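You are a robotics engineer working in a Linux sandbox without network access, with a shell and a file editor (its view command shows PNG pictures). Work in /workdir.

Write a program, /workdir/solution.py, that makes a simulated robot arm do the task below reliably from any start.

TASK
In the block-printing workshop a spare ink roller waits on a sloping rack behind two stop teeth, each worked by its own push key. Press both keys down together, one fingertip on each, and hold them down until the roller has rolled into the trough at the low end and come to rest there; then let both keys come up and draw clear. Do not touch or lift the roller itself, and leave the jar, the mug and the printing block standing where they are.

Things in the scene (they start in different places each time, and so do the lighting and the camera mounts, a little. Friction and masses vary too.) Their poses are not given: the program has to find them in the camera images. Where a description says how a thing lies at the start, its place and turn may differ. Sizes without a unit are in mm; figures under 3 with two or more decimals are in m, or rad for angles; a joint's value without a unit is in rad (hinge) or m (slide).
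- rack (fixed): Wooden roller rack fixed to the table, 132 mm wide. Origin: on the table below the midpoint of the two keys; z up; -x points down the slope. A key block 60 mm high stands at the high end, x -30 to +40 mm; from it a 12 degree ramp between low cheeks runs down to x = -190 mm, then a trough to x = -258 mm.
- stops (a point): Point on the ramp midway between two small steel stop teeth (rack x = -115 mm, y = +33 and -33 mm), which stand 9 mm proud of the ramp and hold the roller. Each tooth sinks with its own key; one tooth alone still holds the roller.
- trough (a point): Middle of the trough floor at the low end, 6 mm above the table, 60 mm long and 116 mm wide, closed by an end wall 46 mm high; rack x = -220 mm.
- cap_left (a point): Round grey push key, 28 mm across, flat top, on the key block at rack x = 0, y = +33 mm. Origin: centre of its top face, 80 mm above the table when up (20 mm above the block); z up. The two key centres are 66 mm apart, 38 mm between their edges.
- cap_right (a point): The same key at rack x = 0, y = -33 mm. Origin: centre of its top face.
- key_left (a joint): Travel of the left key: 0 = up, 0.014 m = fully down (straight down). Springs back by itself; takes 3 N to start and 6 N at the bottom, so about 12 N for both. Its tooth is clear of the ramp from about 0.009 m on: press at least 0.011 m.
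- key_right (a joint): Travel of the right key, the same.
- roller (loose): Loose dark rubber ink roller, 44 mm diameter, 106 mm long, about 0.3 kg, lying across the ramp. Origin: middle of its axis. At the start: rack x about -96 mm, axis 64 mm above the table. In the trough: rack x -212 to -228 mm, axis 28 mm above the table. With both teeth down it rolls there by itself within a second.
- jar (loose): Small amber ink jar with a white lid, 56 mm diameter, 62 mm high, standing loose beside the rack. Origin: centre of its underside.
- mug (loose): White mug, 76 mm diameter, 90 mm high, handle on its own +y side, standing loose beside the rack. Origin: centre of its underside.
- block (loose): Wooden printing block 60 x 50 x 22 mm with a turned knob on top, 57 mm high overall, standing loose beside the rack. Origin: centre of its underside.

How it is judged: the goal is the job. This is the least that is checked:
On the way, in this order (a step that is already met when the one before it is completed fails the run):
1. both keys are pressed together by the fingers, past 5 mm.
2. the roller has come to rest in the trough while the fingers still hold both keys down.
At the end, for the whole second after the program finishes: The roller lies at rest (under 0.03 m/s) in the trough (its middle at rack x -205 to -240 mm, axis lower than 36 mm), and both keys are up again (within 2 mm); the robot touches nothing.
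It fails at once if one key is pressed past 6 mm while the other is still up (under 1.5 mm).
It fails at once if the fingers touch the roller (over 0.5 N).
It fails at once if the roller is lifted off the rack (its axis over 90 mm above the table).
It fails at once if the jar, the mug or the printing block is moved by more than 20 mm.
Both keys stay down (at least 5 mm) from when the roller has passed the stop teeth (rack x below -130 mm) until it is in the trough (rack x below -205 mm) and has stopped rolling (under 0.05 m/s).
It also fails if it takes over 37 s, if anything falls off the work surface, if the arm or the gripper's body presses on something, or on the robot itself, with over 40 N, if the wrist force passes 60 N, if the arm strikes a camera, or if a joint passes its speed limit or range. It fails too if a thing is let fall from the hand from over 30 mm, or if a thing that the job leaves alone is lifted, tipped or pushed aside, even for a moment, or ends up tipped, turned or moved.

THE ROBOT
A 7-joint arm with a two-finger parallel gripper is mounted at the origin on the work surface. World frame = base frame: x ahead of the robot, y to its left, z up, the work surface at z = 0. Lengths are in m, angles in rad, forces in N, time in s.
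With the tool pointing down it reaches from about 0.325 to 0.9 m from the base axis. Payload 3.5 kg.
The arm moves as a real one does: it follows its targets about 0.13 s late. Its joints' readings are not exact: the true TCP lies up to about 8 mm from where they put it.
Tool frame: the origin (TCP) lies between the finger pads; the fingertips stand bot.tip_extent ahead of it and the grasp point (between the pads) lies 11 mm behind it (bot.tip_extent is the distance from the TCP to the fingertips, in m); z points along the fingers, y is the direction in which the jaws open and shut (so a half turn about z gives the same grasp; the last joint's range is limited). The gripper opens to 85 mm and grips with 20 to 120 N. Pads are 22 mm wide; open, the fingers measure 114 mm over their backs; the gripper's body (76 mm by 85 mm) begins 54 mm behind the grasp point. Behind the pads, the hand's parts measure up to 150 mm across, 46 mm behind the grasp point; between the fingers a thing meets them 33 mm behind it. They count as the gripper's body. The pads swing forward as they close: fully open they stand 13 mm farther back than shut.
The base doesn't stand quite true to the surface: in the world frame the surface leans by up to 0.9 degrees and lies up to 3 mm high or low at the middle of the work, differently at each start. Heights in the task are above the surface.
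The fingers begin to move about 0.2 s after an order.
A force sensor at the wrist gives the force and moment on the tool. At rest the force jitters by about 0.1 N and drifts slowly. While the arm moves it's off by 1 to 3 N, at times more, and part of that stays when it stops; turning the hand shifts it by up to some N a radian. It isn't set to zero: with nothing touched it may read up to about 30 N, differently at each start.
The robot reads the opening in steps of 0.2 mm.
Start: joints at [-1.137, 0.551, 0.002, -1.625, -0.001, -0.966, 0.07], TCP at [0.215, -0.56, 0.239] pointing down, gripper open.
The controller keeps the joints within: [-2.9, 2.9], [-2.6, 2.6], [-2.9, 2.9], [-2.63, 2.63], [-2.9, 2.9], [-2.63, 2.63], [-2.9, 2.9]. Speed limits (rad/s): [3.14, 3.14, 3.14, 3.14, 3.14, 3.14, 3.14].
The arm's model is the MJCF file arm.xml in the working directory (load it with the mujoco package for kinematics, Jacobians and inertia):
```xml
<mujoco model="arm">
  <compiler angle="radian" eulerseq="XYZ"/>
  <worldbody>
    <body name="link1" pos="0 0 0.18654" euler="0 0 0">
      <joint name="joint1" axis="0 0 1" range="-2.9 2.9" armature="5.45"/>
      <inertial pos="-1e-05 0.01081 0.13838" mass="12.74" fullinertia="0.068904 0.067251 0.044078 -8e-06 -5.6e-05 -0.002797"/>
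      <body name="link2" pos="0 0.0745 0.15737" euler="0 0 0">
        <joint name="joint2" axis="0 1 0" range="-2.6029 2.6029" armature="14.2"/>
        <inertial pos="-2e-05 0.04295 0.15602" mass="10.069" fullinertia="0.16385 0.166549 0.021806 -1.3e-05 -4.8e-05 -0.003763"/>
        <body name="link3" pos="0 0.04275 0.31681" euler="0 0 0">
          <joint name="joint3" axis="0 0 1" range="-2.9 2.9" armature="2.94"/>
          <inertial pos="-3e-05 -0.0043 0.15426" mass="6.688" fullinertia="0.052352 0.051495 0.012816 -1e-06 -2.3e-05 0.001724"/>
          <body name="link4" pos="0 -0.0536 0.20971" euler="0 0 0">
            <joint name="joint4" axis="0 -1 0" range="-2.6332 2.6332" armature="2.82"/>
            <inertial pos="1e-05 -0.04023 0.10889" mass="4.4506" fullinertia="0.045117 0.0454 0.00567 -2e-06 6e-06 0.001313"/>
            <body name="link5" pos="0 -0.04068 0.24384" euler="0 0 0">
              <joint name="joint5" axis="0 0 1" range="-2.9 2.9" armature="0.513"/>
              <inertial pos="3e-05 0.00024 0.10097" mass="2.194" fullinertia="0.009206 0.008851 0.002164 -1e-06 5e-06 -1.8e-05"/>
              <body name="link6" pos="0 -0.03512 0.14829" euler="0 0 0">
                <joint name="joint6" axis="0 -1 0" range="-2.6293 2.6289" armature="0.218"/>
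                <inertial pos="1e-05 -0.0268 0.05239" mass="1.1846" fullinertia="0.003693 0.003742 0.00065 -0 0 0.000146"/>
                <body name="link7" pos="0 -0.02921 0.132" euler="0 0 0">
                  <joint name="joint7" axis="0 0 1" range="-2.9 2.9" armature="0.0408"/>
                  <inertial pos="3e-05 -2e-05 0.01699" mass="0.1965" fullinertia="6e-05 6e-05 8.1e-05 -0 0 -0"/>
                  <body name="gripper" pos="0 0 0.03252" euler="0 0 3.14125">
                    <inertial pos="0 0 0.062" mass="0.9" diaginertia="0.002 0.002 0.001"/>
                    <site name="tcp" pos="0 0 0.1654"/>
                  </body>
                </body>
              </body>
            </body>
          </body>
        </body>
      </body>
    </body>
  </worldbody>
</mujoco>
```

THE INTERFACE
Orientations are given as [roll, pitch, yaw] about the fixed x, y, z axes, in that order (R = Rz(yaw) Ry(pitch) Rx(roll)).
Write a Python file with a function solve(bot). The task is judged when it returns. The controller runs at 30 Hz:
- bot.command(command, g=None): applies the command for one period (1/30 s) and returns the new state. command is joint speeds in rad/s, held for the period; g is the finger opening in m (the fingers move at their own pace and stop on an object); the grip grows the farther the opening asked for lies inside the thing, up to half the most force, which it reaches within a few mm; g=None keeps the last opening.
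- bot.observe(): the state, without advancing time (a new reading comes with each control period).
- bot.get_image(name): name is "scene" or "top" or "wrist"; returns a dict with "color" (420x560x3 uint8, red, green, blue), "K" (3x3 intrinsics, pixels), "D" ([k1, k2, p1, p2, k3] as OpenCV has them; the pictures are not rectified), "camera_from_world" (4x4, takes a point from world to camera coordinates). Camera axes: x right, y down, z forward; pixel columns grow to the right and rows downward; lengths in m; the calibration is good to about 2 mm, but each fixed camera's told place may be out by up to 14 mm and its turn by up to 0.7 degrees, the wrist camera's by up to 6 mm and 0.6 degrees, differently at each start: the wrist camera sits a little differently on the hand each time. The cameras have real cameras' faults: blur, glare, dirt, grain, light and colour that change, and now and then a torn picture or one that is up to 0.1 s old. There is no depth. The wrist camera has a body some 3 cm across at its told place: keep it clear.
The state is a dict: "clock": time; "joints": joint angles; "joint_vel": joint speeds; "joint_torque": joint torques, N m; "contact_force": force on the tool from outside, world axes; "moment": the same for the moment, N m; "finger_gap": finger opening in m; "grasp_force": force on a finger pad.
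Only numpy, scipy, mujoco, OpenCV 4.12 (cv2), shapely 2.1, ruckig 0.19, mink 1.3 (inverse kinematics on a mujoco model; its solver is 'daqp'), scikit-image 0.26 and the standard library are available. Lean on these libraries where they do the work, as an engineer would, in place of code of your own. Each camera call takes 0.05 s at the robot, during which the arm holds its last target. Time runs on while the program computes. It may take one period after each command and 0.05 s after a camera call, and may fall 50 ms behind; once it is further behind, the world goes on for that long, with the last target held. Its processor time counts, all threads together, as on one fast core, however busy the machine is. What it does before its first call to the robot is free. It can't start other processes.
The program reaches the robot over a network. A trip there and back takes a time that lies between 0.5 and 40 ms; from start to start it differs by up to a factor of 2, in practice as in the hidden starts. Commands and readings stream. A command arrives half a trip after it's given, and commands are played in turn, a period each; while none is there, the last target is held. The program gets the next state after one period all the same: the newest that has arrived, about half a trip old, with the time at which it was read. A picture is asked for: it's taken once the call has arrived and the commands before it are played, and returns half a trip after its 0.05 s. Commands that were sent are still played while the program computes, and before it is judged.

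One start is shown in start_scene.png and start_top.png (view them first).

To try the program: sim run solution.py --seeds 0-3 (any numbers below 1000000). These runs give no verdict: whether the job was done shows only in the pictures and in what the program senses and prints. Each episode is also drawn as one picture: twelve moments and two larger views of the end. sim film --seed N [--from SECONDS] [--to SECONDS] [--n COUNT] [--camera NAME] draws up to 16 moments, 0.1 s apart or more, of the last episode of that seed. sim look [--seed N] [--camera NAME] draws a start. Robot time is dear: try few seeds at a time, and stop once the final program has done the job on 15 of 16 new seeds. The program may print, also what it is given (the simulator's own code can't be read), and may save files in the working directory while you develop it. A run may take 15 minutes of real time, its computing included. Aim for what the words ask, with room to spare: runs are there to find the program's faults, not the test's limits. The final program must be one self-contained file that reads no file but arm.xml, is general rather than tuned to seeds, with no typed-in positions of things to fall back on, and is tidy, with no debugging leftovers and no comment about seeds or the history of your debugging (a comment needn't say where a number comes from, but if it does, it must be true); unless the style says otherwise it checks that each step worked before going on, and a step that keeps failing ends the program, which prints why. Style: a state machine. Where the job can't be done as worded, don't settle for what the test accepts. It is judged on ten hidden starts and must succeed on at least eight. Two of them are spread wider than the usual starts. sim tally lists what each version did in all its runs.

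View /workdir/start_scene.png

View /workdir/start_top.png

```bash
cd /workdir; ls -la; sim --help; nproc; cat arm.xml | head -5
```

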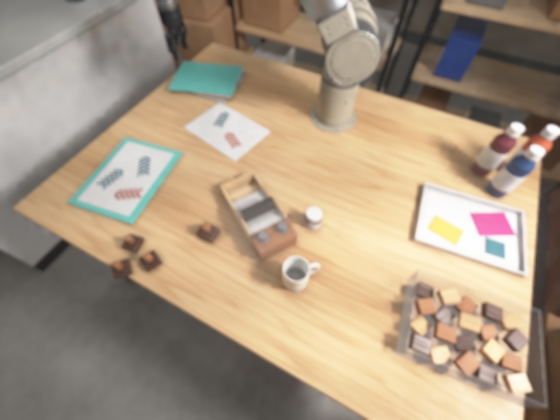

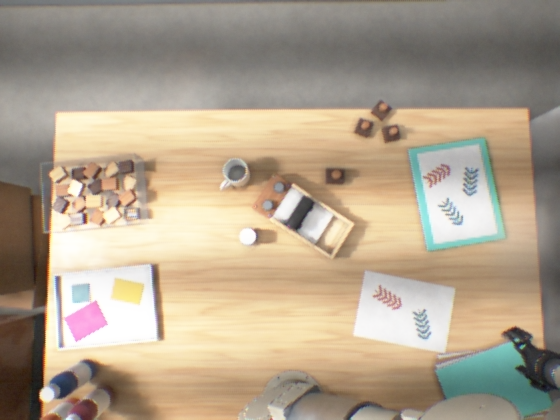

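```text
total 528
drwxr-xr-x  3 agent agent   4096 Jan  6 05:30 .
drwxr-xr-x 23 root  root    4096 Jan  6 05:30 ..
-rw-r--r--  1 agent agent   2423 Jan  1  1970 arm.xml
drwxr-xr-x  2 agent agent   4096 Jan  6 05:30 pics
-rw-r--r--  1 agent agent 242803 Jan  1  1970 start_scene.png
-rw-r--r--  1 agent agent 275799 Jan  1  1970 start_top.png
usage: sim [-h] {run,look,film,tally} ...

positional arguments:
  {run,look,film,tally}

options:
  -h, --help            show this help message and exit
4
<mujoco model="arm">
  <compiler angle="radian" eulerseq="XYZ"/>
  <worldbody>
    <body name="link1" pos="0 0 0.18654" euler="0 0 0">
      <joint name="joint1" axis="0 0 1" range="-2.9 2.9" armature="5.45"/>
```

```bash
cd /workdir; sim run --help; sim look --help; sim film --help; ls pics; for s in 0 1 2 3 4 5; do sim look --seed $s --camera top; done; sim look --seed 0 --camera wrist; which python python3; python3 -c "import matplotlib" 
```

```text
usage: sim run [-h] [--seeds SEEDS] [--film] program

positional arguments:
  program

options:
  -h, --help     show this help message and exit
  --seeds SEEDS
  --film
usage: sim look [-h] [--seed SEED] [--camera CAMERA]

options:
  -h, --help       show this help message and exit
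  --seed SEED
  --camera CAMERA
usage: sim film [-h] [--seed SEED] [--from START] [--to STOP] [--n N]
                [--camera CAMERA]

options:
  -h, --help       show this help message and exit
  --seed SEED
  --from START
  --to STOP
  --n N
  --camera CAMERA
picture: /workdir/pics/look_1.png
picture: /workdir/pics/look_2.png
picture: /workdir/pics/look_3.png
picture: /workdir/pics/look_4.png
picture: /workdir/pics/look_5.png
picture: /workdir/pics/look_6.png
picture: /workdir/pics/look_7.png
/bin/python
/bin/python3
Traceback (most recent call last):
  File "<string>", line 1, in <module>
    import matplotlib
ModuleNotFoundError: No module named 'matplotlib'
```

```bash
cd /workdir; python3 -c "
import cv2,numpy as np
ims=[cv2.imread(f'pics/look_{i}.png') for i in range(1,7)]
print(ims[0].shape)
cv2.imwrite('m.png',np.vstack([np.hstack(ims[:3]),np.hstack(ims[3:])]))"
```

View /workdir/m.png

View /workdir/pics/look_7.png

```text
(420, 560, 3)
```

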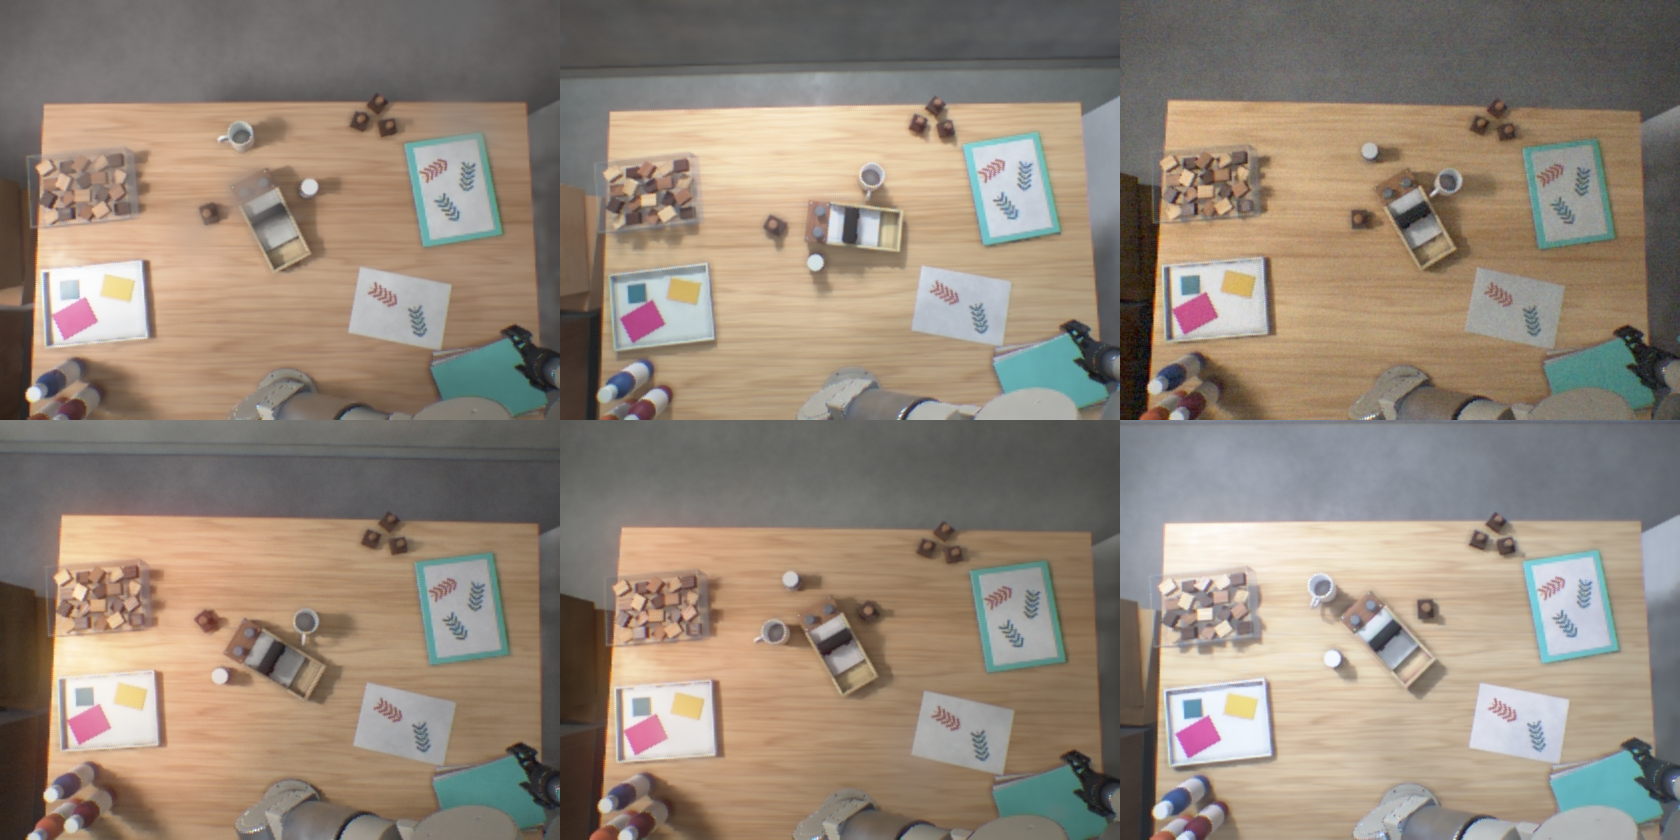

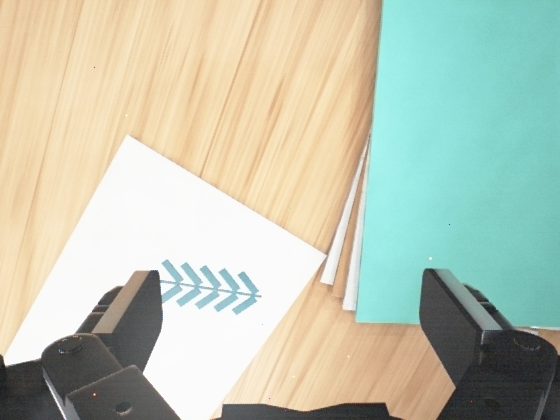

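```bash
cd /workdir; mkdir -p dev data; cat > dev/p0.py <<'E'
import numpy as np, pickle, time
def solve(bot):
    np.set_printoptions(precision=4,suppress=True)
    s=bot.observe(); print(s, bot.tip_extent, [a for a in dir(bot) if a[0]!='_'])
    d={'s':s}
    for n in ('top','scene','wrist'):
        im=bot.get_image(n); d[n]=im
        print(n,im.keys(),im['K'],im['D'],np.linalg.inv(im['camera_from_world']),sep='\n')
    pickle.dump(d,open('data/p0.pkl','wb'))
E
sim run dev/p0.py --seeds 0; ls data pics
```

```text
seed 0: ran (1.45 s)
  peaks (forces smoothed over 0.04 s; joint_speed as a share of its limit): {'wrist_N': 0.16, 'joint_speed': 0.0}
  printed:
    {'clock': 0.0, 'joints': array([-1.1371,  0.5514,  0.0032, -1.6301,  0.0001, -0.9656,  0.0703]), 'joint_vel': array([-0.0048, -0.0007, -0.0036, -0.0005,  0.0007,  0.0039, -0.    ]), 'joint_torque': array([ -0.3665, -69.0939,  -5.6137,  17.1994,  -1.2143,  -0.0189,
             0.0052]), 'contact_force': array([ 2.835 ,  5.3357, -8.9301]), 'moment': array([ 0.1718, -0.0094,  0.0477]), 'grasp_force': 0.0, 'finger_gap': 0.08536} 0.008 ['Unreachable', 'command', 'get_image', 'observe', 'tip_extent']
    top
    dict_keys(['color', 'K', 'D', 'camera_from_world'])
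    [[380.6775   0.     277.7937]
     [  0.     380.1525 209.64  ]
     [  0.       0.       1.    ]]
    [-0.0553  0.0612 -0.0003  0.0012 -0.0208]
    [[-0.013  -0.997   0.0764  0.5085]
     [-0.9999  0.0135  0.0058  0.0192]
     [-0.0068 -0.0763 -0.9971  1.2185]
     [ 0.      0.      0.      1.    ]]
    scene
    dict_keys(['color', 'K', 'D', 'camera_from_world'])
    [[294.6222   0.     279.5   ]
     [  0.     294.6222 209.5   ]
     [  0.       0.       1.    ]]
    [ 0.003  -0.0001  0.      0.      0.    ]
    [[-0.4799  0.7512 -0.4531  1.0045]
     [ 0.8771  0.4229 -0.2278  0.2581]
     [ 0.0205 -0.5067 -0.8619  0.8964]
     [ 0.      0.      0.      1.    ]]
    wrist
    dict_keys(['color', 'K', 'D', 'camera_from_world'])
    [[430.6225   0.     276.805 ]
     [  0.     430.6225 189.9875]
     [  0.       0.       1.    ]]
    [0. 0. 0. 0. 0.]
    [[-0.9336 -0.3449 -0.0971  0.2417]
     [-0.3583  0.8983  0.2546 -0.6192]
     [-0.0006  0.2724 -0.9622  0.3717]
     [ 0.      0.      0.      1.    ]]
1 run
data:
p0.pkl

pics:
look_1.png
look_2.png
look_3.png
look_4.png
look_5.png
look_6.png
look_7.png
```

```bash
cd /workdir; cat > dev/a.py <<'E'
import numpy as np,pickle,mujoco,cv2
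np.set_printoptions(precision=4,suppress=True)
d=pickle.load(open('data/p0.pkl','rb'))
m=mujoco.MjModel.from_xml_path('arm.xml');D=mujoco.MjData(m)
D.qpos[:]=d['s']['joints'];mujoco.mj_forward(m,D)
T=np.eye(4);T[:3,:3]=D.site_xmat[0].reshape(3,3);T[:3,3]=D.site_xpos[0]
print(T);C=np.linalg.inv(T)@np.linalg.inv(d['wrist']['camera_from_world']);print(C)
K=d['wrist']['K']
for p in ([0,.0425,-.005],[0.011,.0425,-.005],[-0.011,.0425,-.005],[0.011,-.0425,-.005],[-0.011,-.0425,-.005]):
    q=np.linalg.inv(C)@np.r_[p,1];print(p,(K@q[:3])/q[2])
cv2.imwrite('m.png',cv2.resize(d['wrist']['color'][...,::-1],None,fx=2.5,fy=2.5,interpolation=cv2.INTER_CUBIC))
E
python3 dev/a.py
```

View /workdir/m.png

```text
[[ 0.3583 -0.9336 -0.0007  0.2145]
 [-0.9336 -0.3583  0.0057 -0.5572]
 [-0.0056 -0.0014 -1.      0.2373]
 [ 0.      0.      0.      1.    ]]
[[-0.0001 -0.9637 -0.2671  0.067 ]
 [ 1.     -0.0003  0.0007 -0.0034]
 [-0.0008 -0.2671  0.9637 -0.1347]
 [ 0.      0.      0.      1.    ]]
[0, 0.0425, -0.005] [414.7453 279.9711   1.    ]
[0.011, 0.0425, -0.005] [417.6374 249.2554   1.    ]
[-0.011, 0.0425, -0.005] [411.9696 309.4497   1.    ]
[0.011, -0.0425, -0.005] [156.1503 249.3516   1.    ]
[-0.011, -0.0425, -0.005] [161.0159 309.5675   1.    ]
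```

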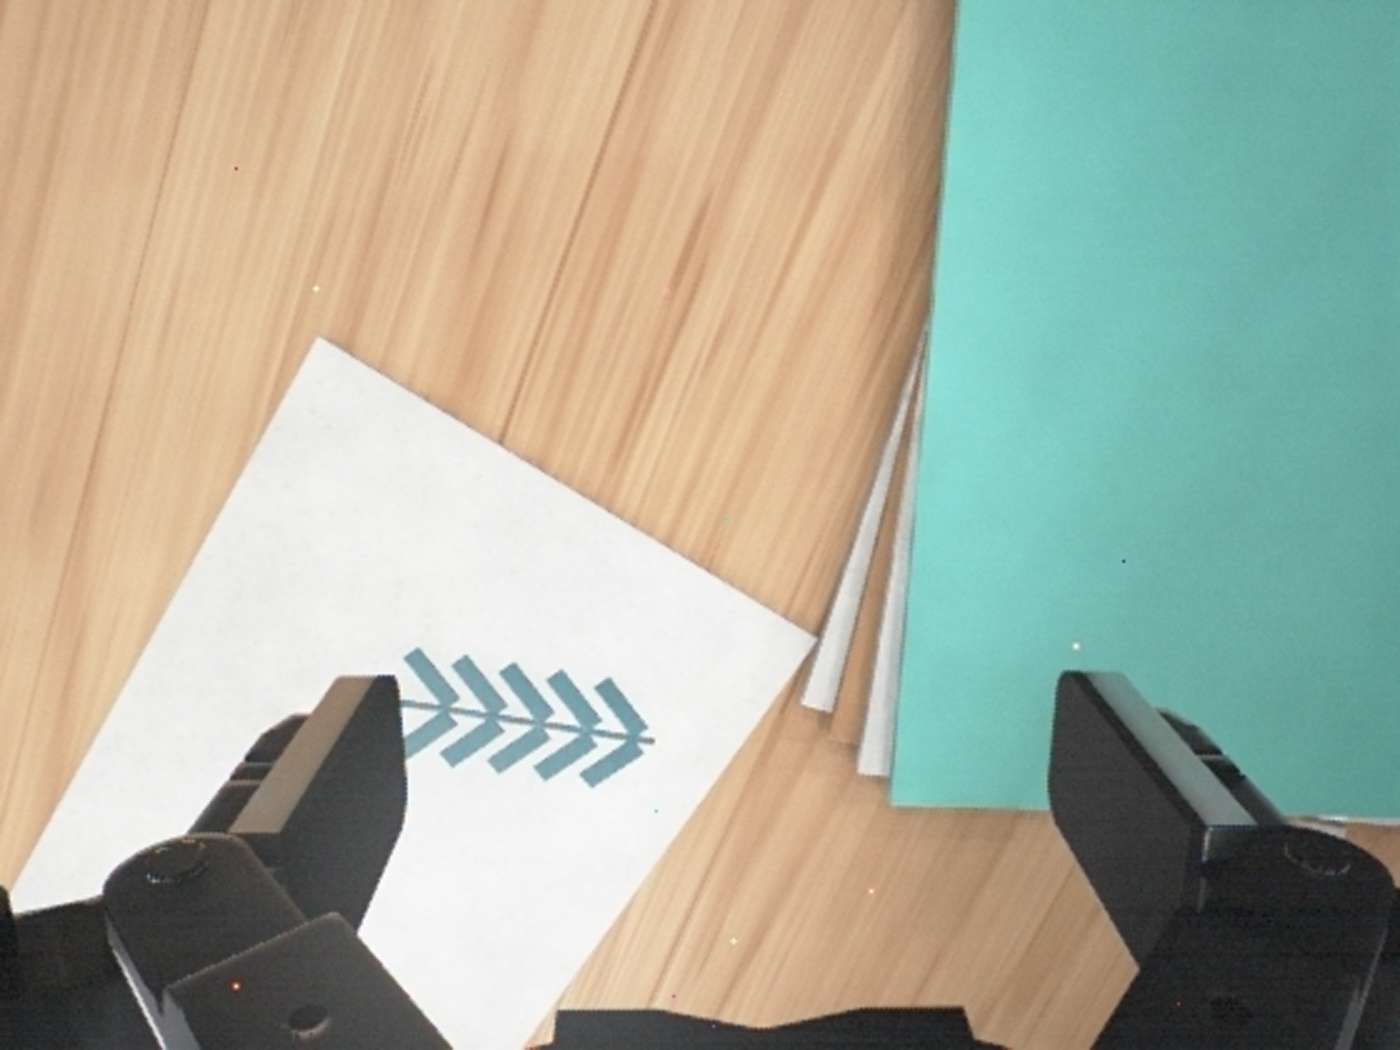

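```bash
cd /workdir; mkdir -p data/top data/scene; time (for s in $(seq 0 29); do f=$(sim look --seed $s --camera top | awk '{print $2}'); mv $f data/top/$s.png; done); for s in $(seq 0 7); do f=$(sim look --seed $s --camera scene | awk '{print $2}'); mv $f data/scene/$s.png; done
python3 -c "
import cv2,numpy as np
ims=[cv2.resize(cv2.imread(f'data/top/{i}.png')[110:310,180:380],None,fx=1.5,fy=1.5,interpolation=cv2.INTER_CUBIC) for i in range(30)]
cv2.imwrite('m.png',np.vstack([np.hstack(ims[i:i+6]) for i in range(0,30,6)]))
ims=[cv2.imread(f'data/scene/{i}.png') for i in range(6)]
cv2.imwrite('m2.png',np.vstack([np.hstack(ims[i:i+3]) for i in range(0,6,3)]))"
```

View /workdir/m.png

View /workdir/m2.png

```text

real	0m39.067s
user	0m0.759s
sys	0m0.184s
```

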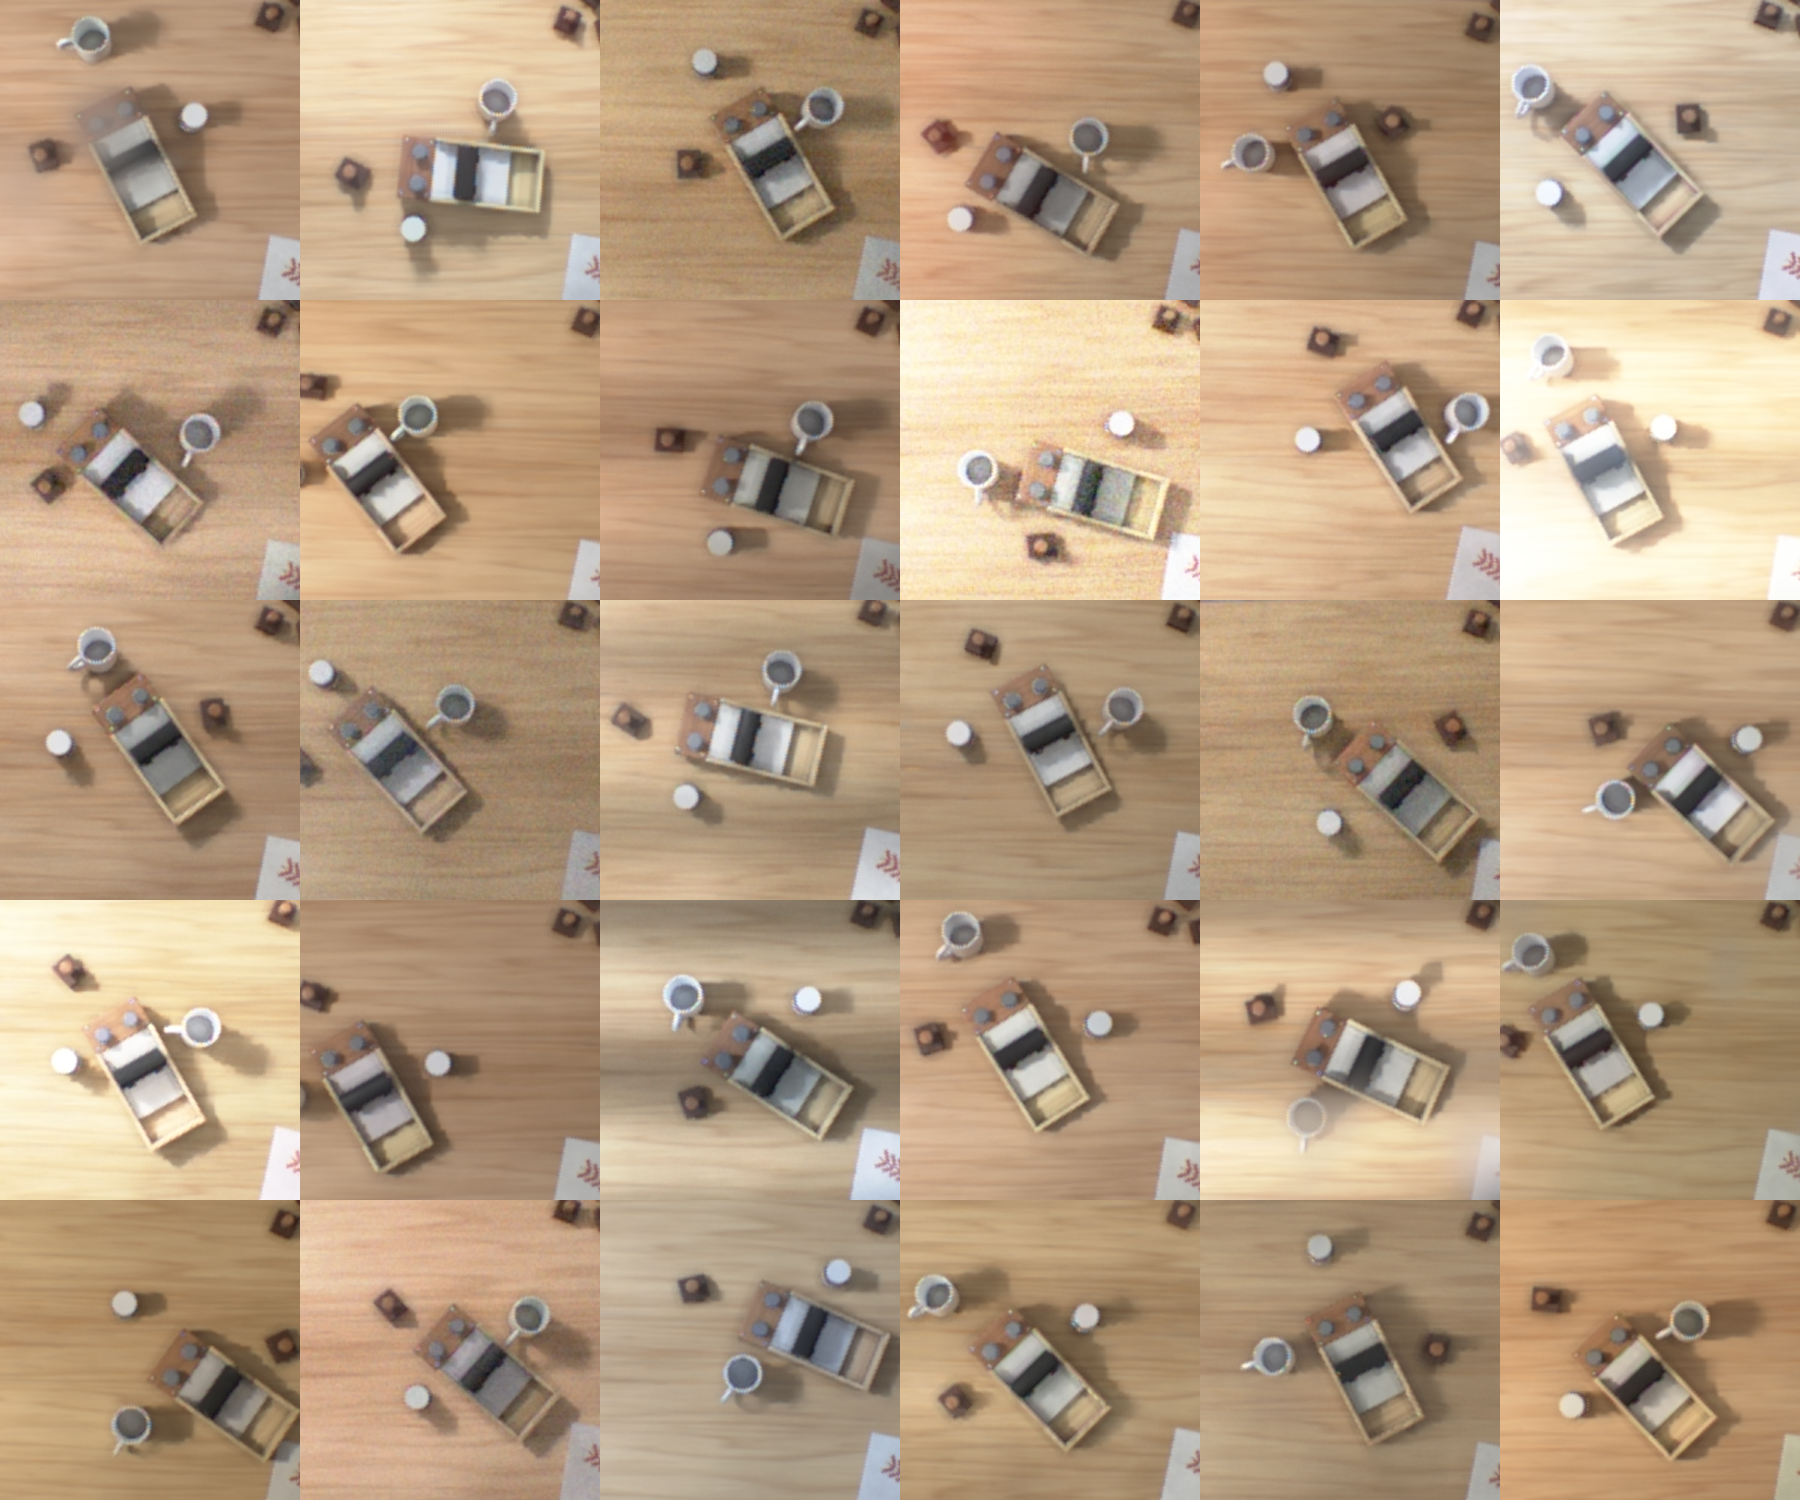

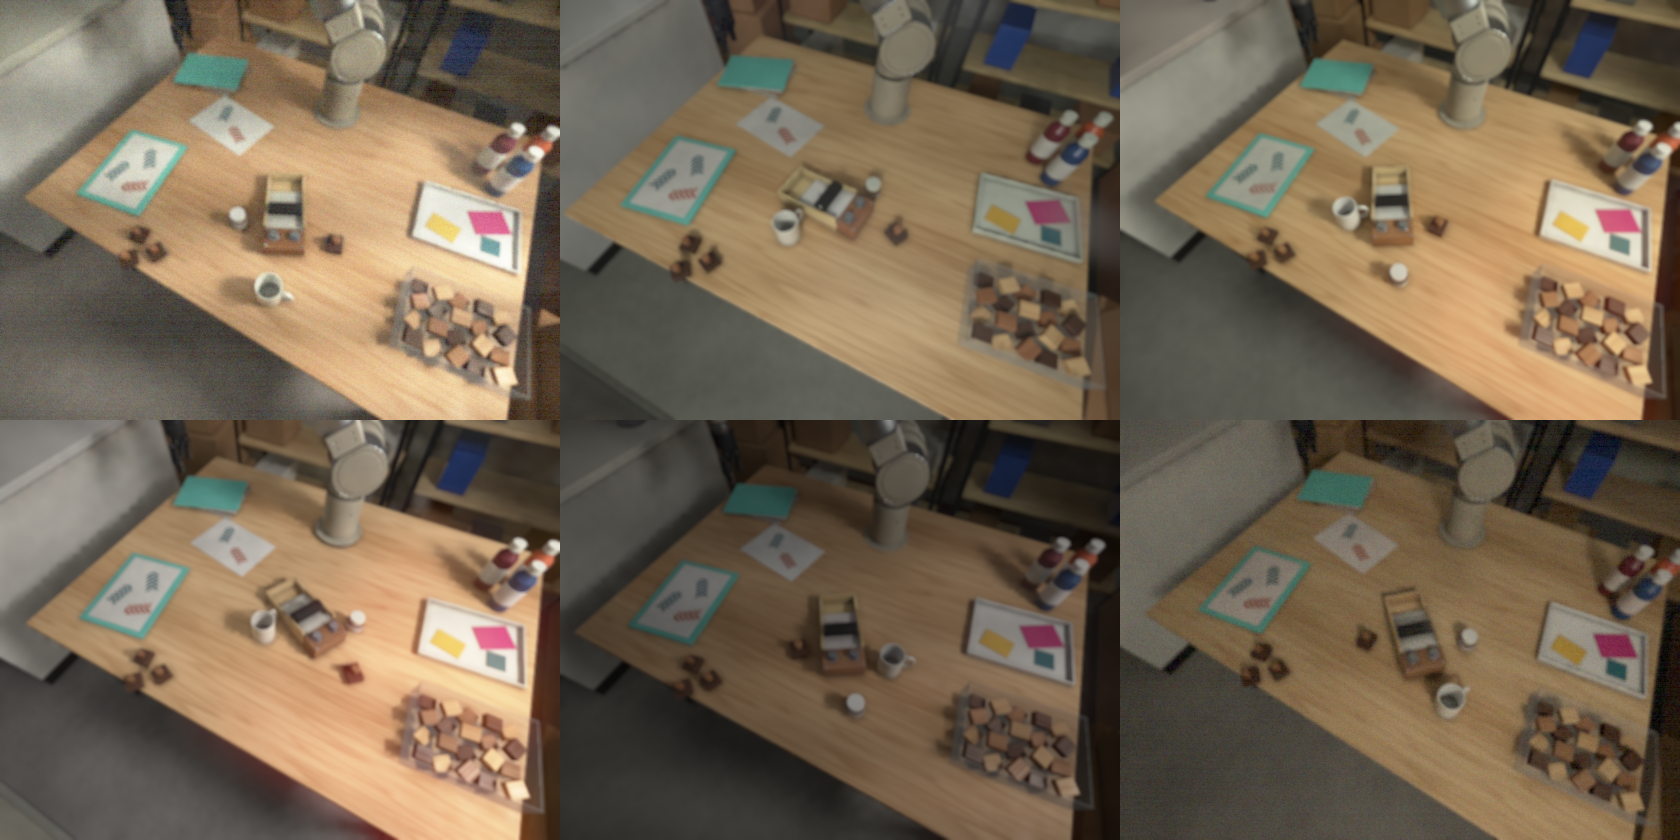

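```bash
cd /workdir; cat > dev/vis.py <<'E'
import numpy as np, cv2
def rot2(a):
    return np.array([[np.cos(a), -np.sin(a)], [np.sin(a), np.cos(a)]])

def project(view, points):
    T = view["camera_from_world"]
    p = np.asarray(points, float) @ T[:3, :3].T + T[:3, 3]
    z = np.maximum(p[..., 2], 1e-3)
    x, y = p[..., 0] / z, p[..., 1] / z
    k1, k2, p1, p2, k3 = view["D"]
    r2 = np.minimum(x * x + y * y, 1.5)
    radial = 1 + r2 * (k1 + r2 * (k2 + r2 * k3))
    u = x * radial + 2 * p1 * x * y + p2 * (r2 + 2 * x * x)
    v = y * radial + p1 * (r2 + 2 * y * y) + 2 * p2 * x * y
    K = view["K"]
    return np.stack([K[0, 0] * u + K[0, 2], K[1, 1] * v + K[1, 2]], -1)

def sample(image, pixels):
    return cv2.remap(image, pixels.astype(np.float32), None, cv2.INTER_LINEAR, borderMode=cv2.BORDER_REPLICATE)

def features(rgb):
    r, g, b = np.moveaxis(np.asarray(rgb, np.float32) + 8, -1, 0)
    return np.stack([np.log((r + g + b) / 3), np.log(r / b), np.log(r / g)], -1)

WOOD, BLOCK, CAP, RAMP, RUBBER = (190,155,110),(140,92,68),(105,105,112),(165,160,158),(42,40,42)
def rack_model(x, y):
    colour = np.empty(x.shape + (3,), np.float32); colour[:] = WOOD
    z = np.zeros(x.shape)
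    inside = (np.abs(y) < .066) & (x > -.258) & (x < .04)
    lane = np.abs(y) < .058
    ramp_z = 0.0415 + (x + .096) * np.tan(np.radians(12))
    z[inside] = np.maximum(ramp_z + .01, .046)[inside]
    for where, c, h in (
        (lane & (x > -.25) & (x < -.19), WOOD, .006),
        (lane & (x >= -.19) & (x < -.03), RAMP, ramp_z),
        ((np.abs(y) < .053) & (np.abs(x + .096) < .022), RUBBER, .07),
        (inside & (x >= -.03), BLOCK, .06),
        (np.hypot(x, np.abs(y) - .033) < .014, CAP, .08)):
        colour[where] = c
        z = np.where(where, h, z)
    return colour, z, inside

def find_rack(view, cell=0.006):
    xs, ys = np.arange(0.1, 1.05, cell), np.arange(-0.7, 0.7, cell)
    X, Y = np.meshgrid(xs, ys, indexing="ij")
    f = features(cv2.GaussianBlur(view["color"], (0, 0), 1.0))
    plan = sample(f, project(view, np.stack([X, Y, np.full_like(X, .05)], -1)))
    plan = [np.ascontiguousarray(plan[..., c]) for c in range(3)]
    n = int(0.17 / cell)
    u = np.arange(-n, n + 1) * cell
    U = np.stack(np.meshgrid(u, u, indexing="ij"), -1)
    res=[]
    for yaw in np.radians(np.arange(0, 360, 10)):
        p = U @ rot2(yaw) + [-.109, 0]
        colour, _, inside = rack_model(p[..., 0], p[..., 1])
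        t = features(cv2.GaussianBlur(colour, (0, 0), 0.7))
        mask = cv2.dilate(inside.astype(np.uint8), np.ones((3, 3))).astype(np.float32)
        score = sum(np.nan_to_num(cv2.matchTemplate(plan[c], np.ascontiguousarray(t[..., c]), cv2.TM_CCOEFF_NORMED, mask=mask),posinf=0,neginf=0) for c in range(3)) / 3
        i, j = np.unravel_index(score.argmax(), score.shape)
        res.append((score[i, j], *(np.array([xs[i + n], ys[j + n]]) + rot2(yaw) @ [.109, 0]), yaw))
    return sorted(res,reverse=True)
E
cat > dev/t1.py <<'E'
import sys,pickle,time;sys.path.insert(0,'dev')
from vis import *
cv2.setNumThreads(1)
np.set_printoptions(precision=3,suppress=True)
d=pickle.load(open('data/p0.pkl','rb'))
for cam,N in(('top',30),('scene',8)):
  for s in range(N):
    v=dict(d[cam]);v['color']=cv2.imread(f'data/{cam}/{s}.png')[...,::-1].copy()
    t=time.time();r=find_rack(v);t=time.time()-t
    b=r[0];o=[x for x in r if np.hypot(x[1]-b[1],x[2]-b[2])>.08][0]
    print(cam,s,np.array(b[:3]),round(np.degrees(b[3])),'next',np.array(o),round(t,2))
E
python3 dev/t1.py
```

```text
top 0 [0.756 0.67  0.093] 20 next [0.594 0.486 0.002 3.665] 0.49
top 1 [0.838 0.563 0.085] 80 next [ 0.608  0.268 -0.497  4.712] 0.48
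top 2 [0.845 0.662 0.033] 30 next [ 0.615  0.497 -0.092  3.84 ] 0.49
top 3 [0.823 0.563 0.132] 60 next [ 0.62   0.268 -0.503  4.712] 0.5
top 4 [0.795 0.644 0.087] 30 next [ 0.539  0.249 -0.513  4.538] 0.48
top 5 [0.858 0.651 0.132] 40 next [ 0.622  0.491 -0.008  3.84 ] 0.47
top 6 [0.842 0.614 0.145] 50 next [ 0.605  0.166 -0.333  2.793] 0.49
top 7 [0.792 0.627 0.24 ] 40 next [0.591 0.45  0.122 3.665] 0.47
top 8 [0.873 0.557 0.068] 70 next [ 0.63   0.507 -0.129  4.538] 0.47
top 9 [0.816 0.551 0.032] 70 next [ 0.602  0.483 -0.154  4.363] 0.47
top 10 [ 0.877  0.716 -0.021] 30 next [ 0.631  0.551 -0.146  3.84 ] 0.47
top 11 [0.751 0.658 0.165] 20 next [ 0.624  0.166 -0.387  2.793] 0.45
top 12 [0.835 0.692 0.063] 30 next [ 0.639  0.522 -0.04   3.665] 0.46
top 13 [0.807 0.663 0.204] 40 next [0.64  0.503 0.07  3.84 ] 0.45
top 14 [0.827 0.641 0.121] 80 next [ 0.622  0.603 -0.081  4.538] 0.46
top 15 [0.84  0.716 0.069] 30 next [ 0.63   0.528 -0.034  3.665] 0.46
top 16 [ 0.851  0.584 -0.011] 50 next [ 0.618  0.45  -0.171  4.014] 0.45
top 17 [ 0.825  0.585 -0.006] 40 next [ 0.622  0.431 -0.14   3.84 ] 0.45
top 18 [0.803 0.644 0.087] 30 next [ 0.572  0.479 -0.026  3.84 ] 0.46
top 19 [0.831 0.596 0.243] 30 next [0.593 0.604 0.139 5.934] 0.47
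top 20 [0.827 0.599 0.06 ] 60 next [ 0.621  0.502 -0.116  4.189] 0.48
top 21 [0.883 0.686 0.129] 30 next [0.584 0.694 0.025 5.934] 0.49
top 22 [0.869 0.617 0.078] 60 next [ 0.627  0.174 -0.375  2.618] 0.5
top 23 [0.809 0.686 0.201] 30 next [ 0.588  0.274 -0.479  4.712] 0.5
top 24 [ 0.845  0.572 -0.047] 50 next [ 0.639  0.46  -0.212  4.189] 0.51
top 25 [0.832 0.62  0.025] 50 next [ 0.684  0.492 -0.129  4.014] 0.5
top 26 [ 0.845  0.665 -0.01 ] 70 next [ 0.699  0.58  -0.194  4.189] 0.46
top 27 [0.861 0.621 0.114] 40 next [ 0.609  0.474 -0.033  4.014] 0.45
top 28 [0.882 0.656 0.045] 30 next [ 0.611  0.478 -0.035  3.491] 0.45
top 29 [0.855 0.603 0.108] 40 next [ 0.604  0.268 -0.533  4.712] 0.45
scene 0 [0.807 0.638 0.099] 30 next [ 0.615  0.462 -0.004  3.665] 0.45
scene 1 [0.834 0.538 0.075] 90 next [ 0.634  0.292 -0.521  4.712] 0.45
scene 2 [0.821 0.626 0.045] 30 next [ 0.643  0.456 -0.052  3.665] 0.45
scene 3 [0.757 0.485 0.17 ] 70 next [ 0.633  0.268 -0.473  4.712] 0.44
scene 4 [0.805 0.644 0.087] 30 next [ 0.635  0.474 -0.01   3.665] 0.44
scene 5 [0.785 0.609 0.144] 40 next [ 0.706  0.468 -0.003  4.014] 0.44
scene 6 [0.796 0.596 0.133] 50 next [ 0.67   0.484 -0.032  4.189] 0.44
scene 7 [0.758 0.579 0.294] 40 next [0.652 0.419 0.16  3.84 ] 0.44
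```

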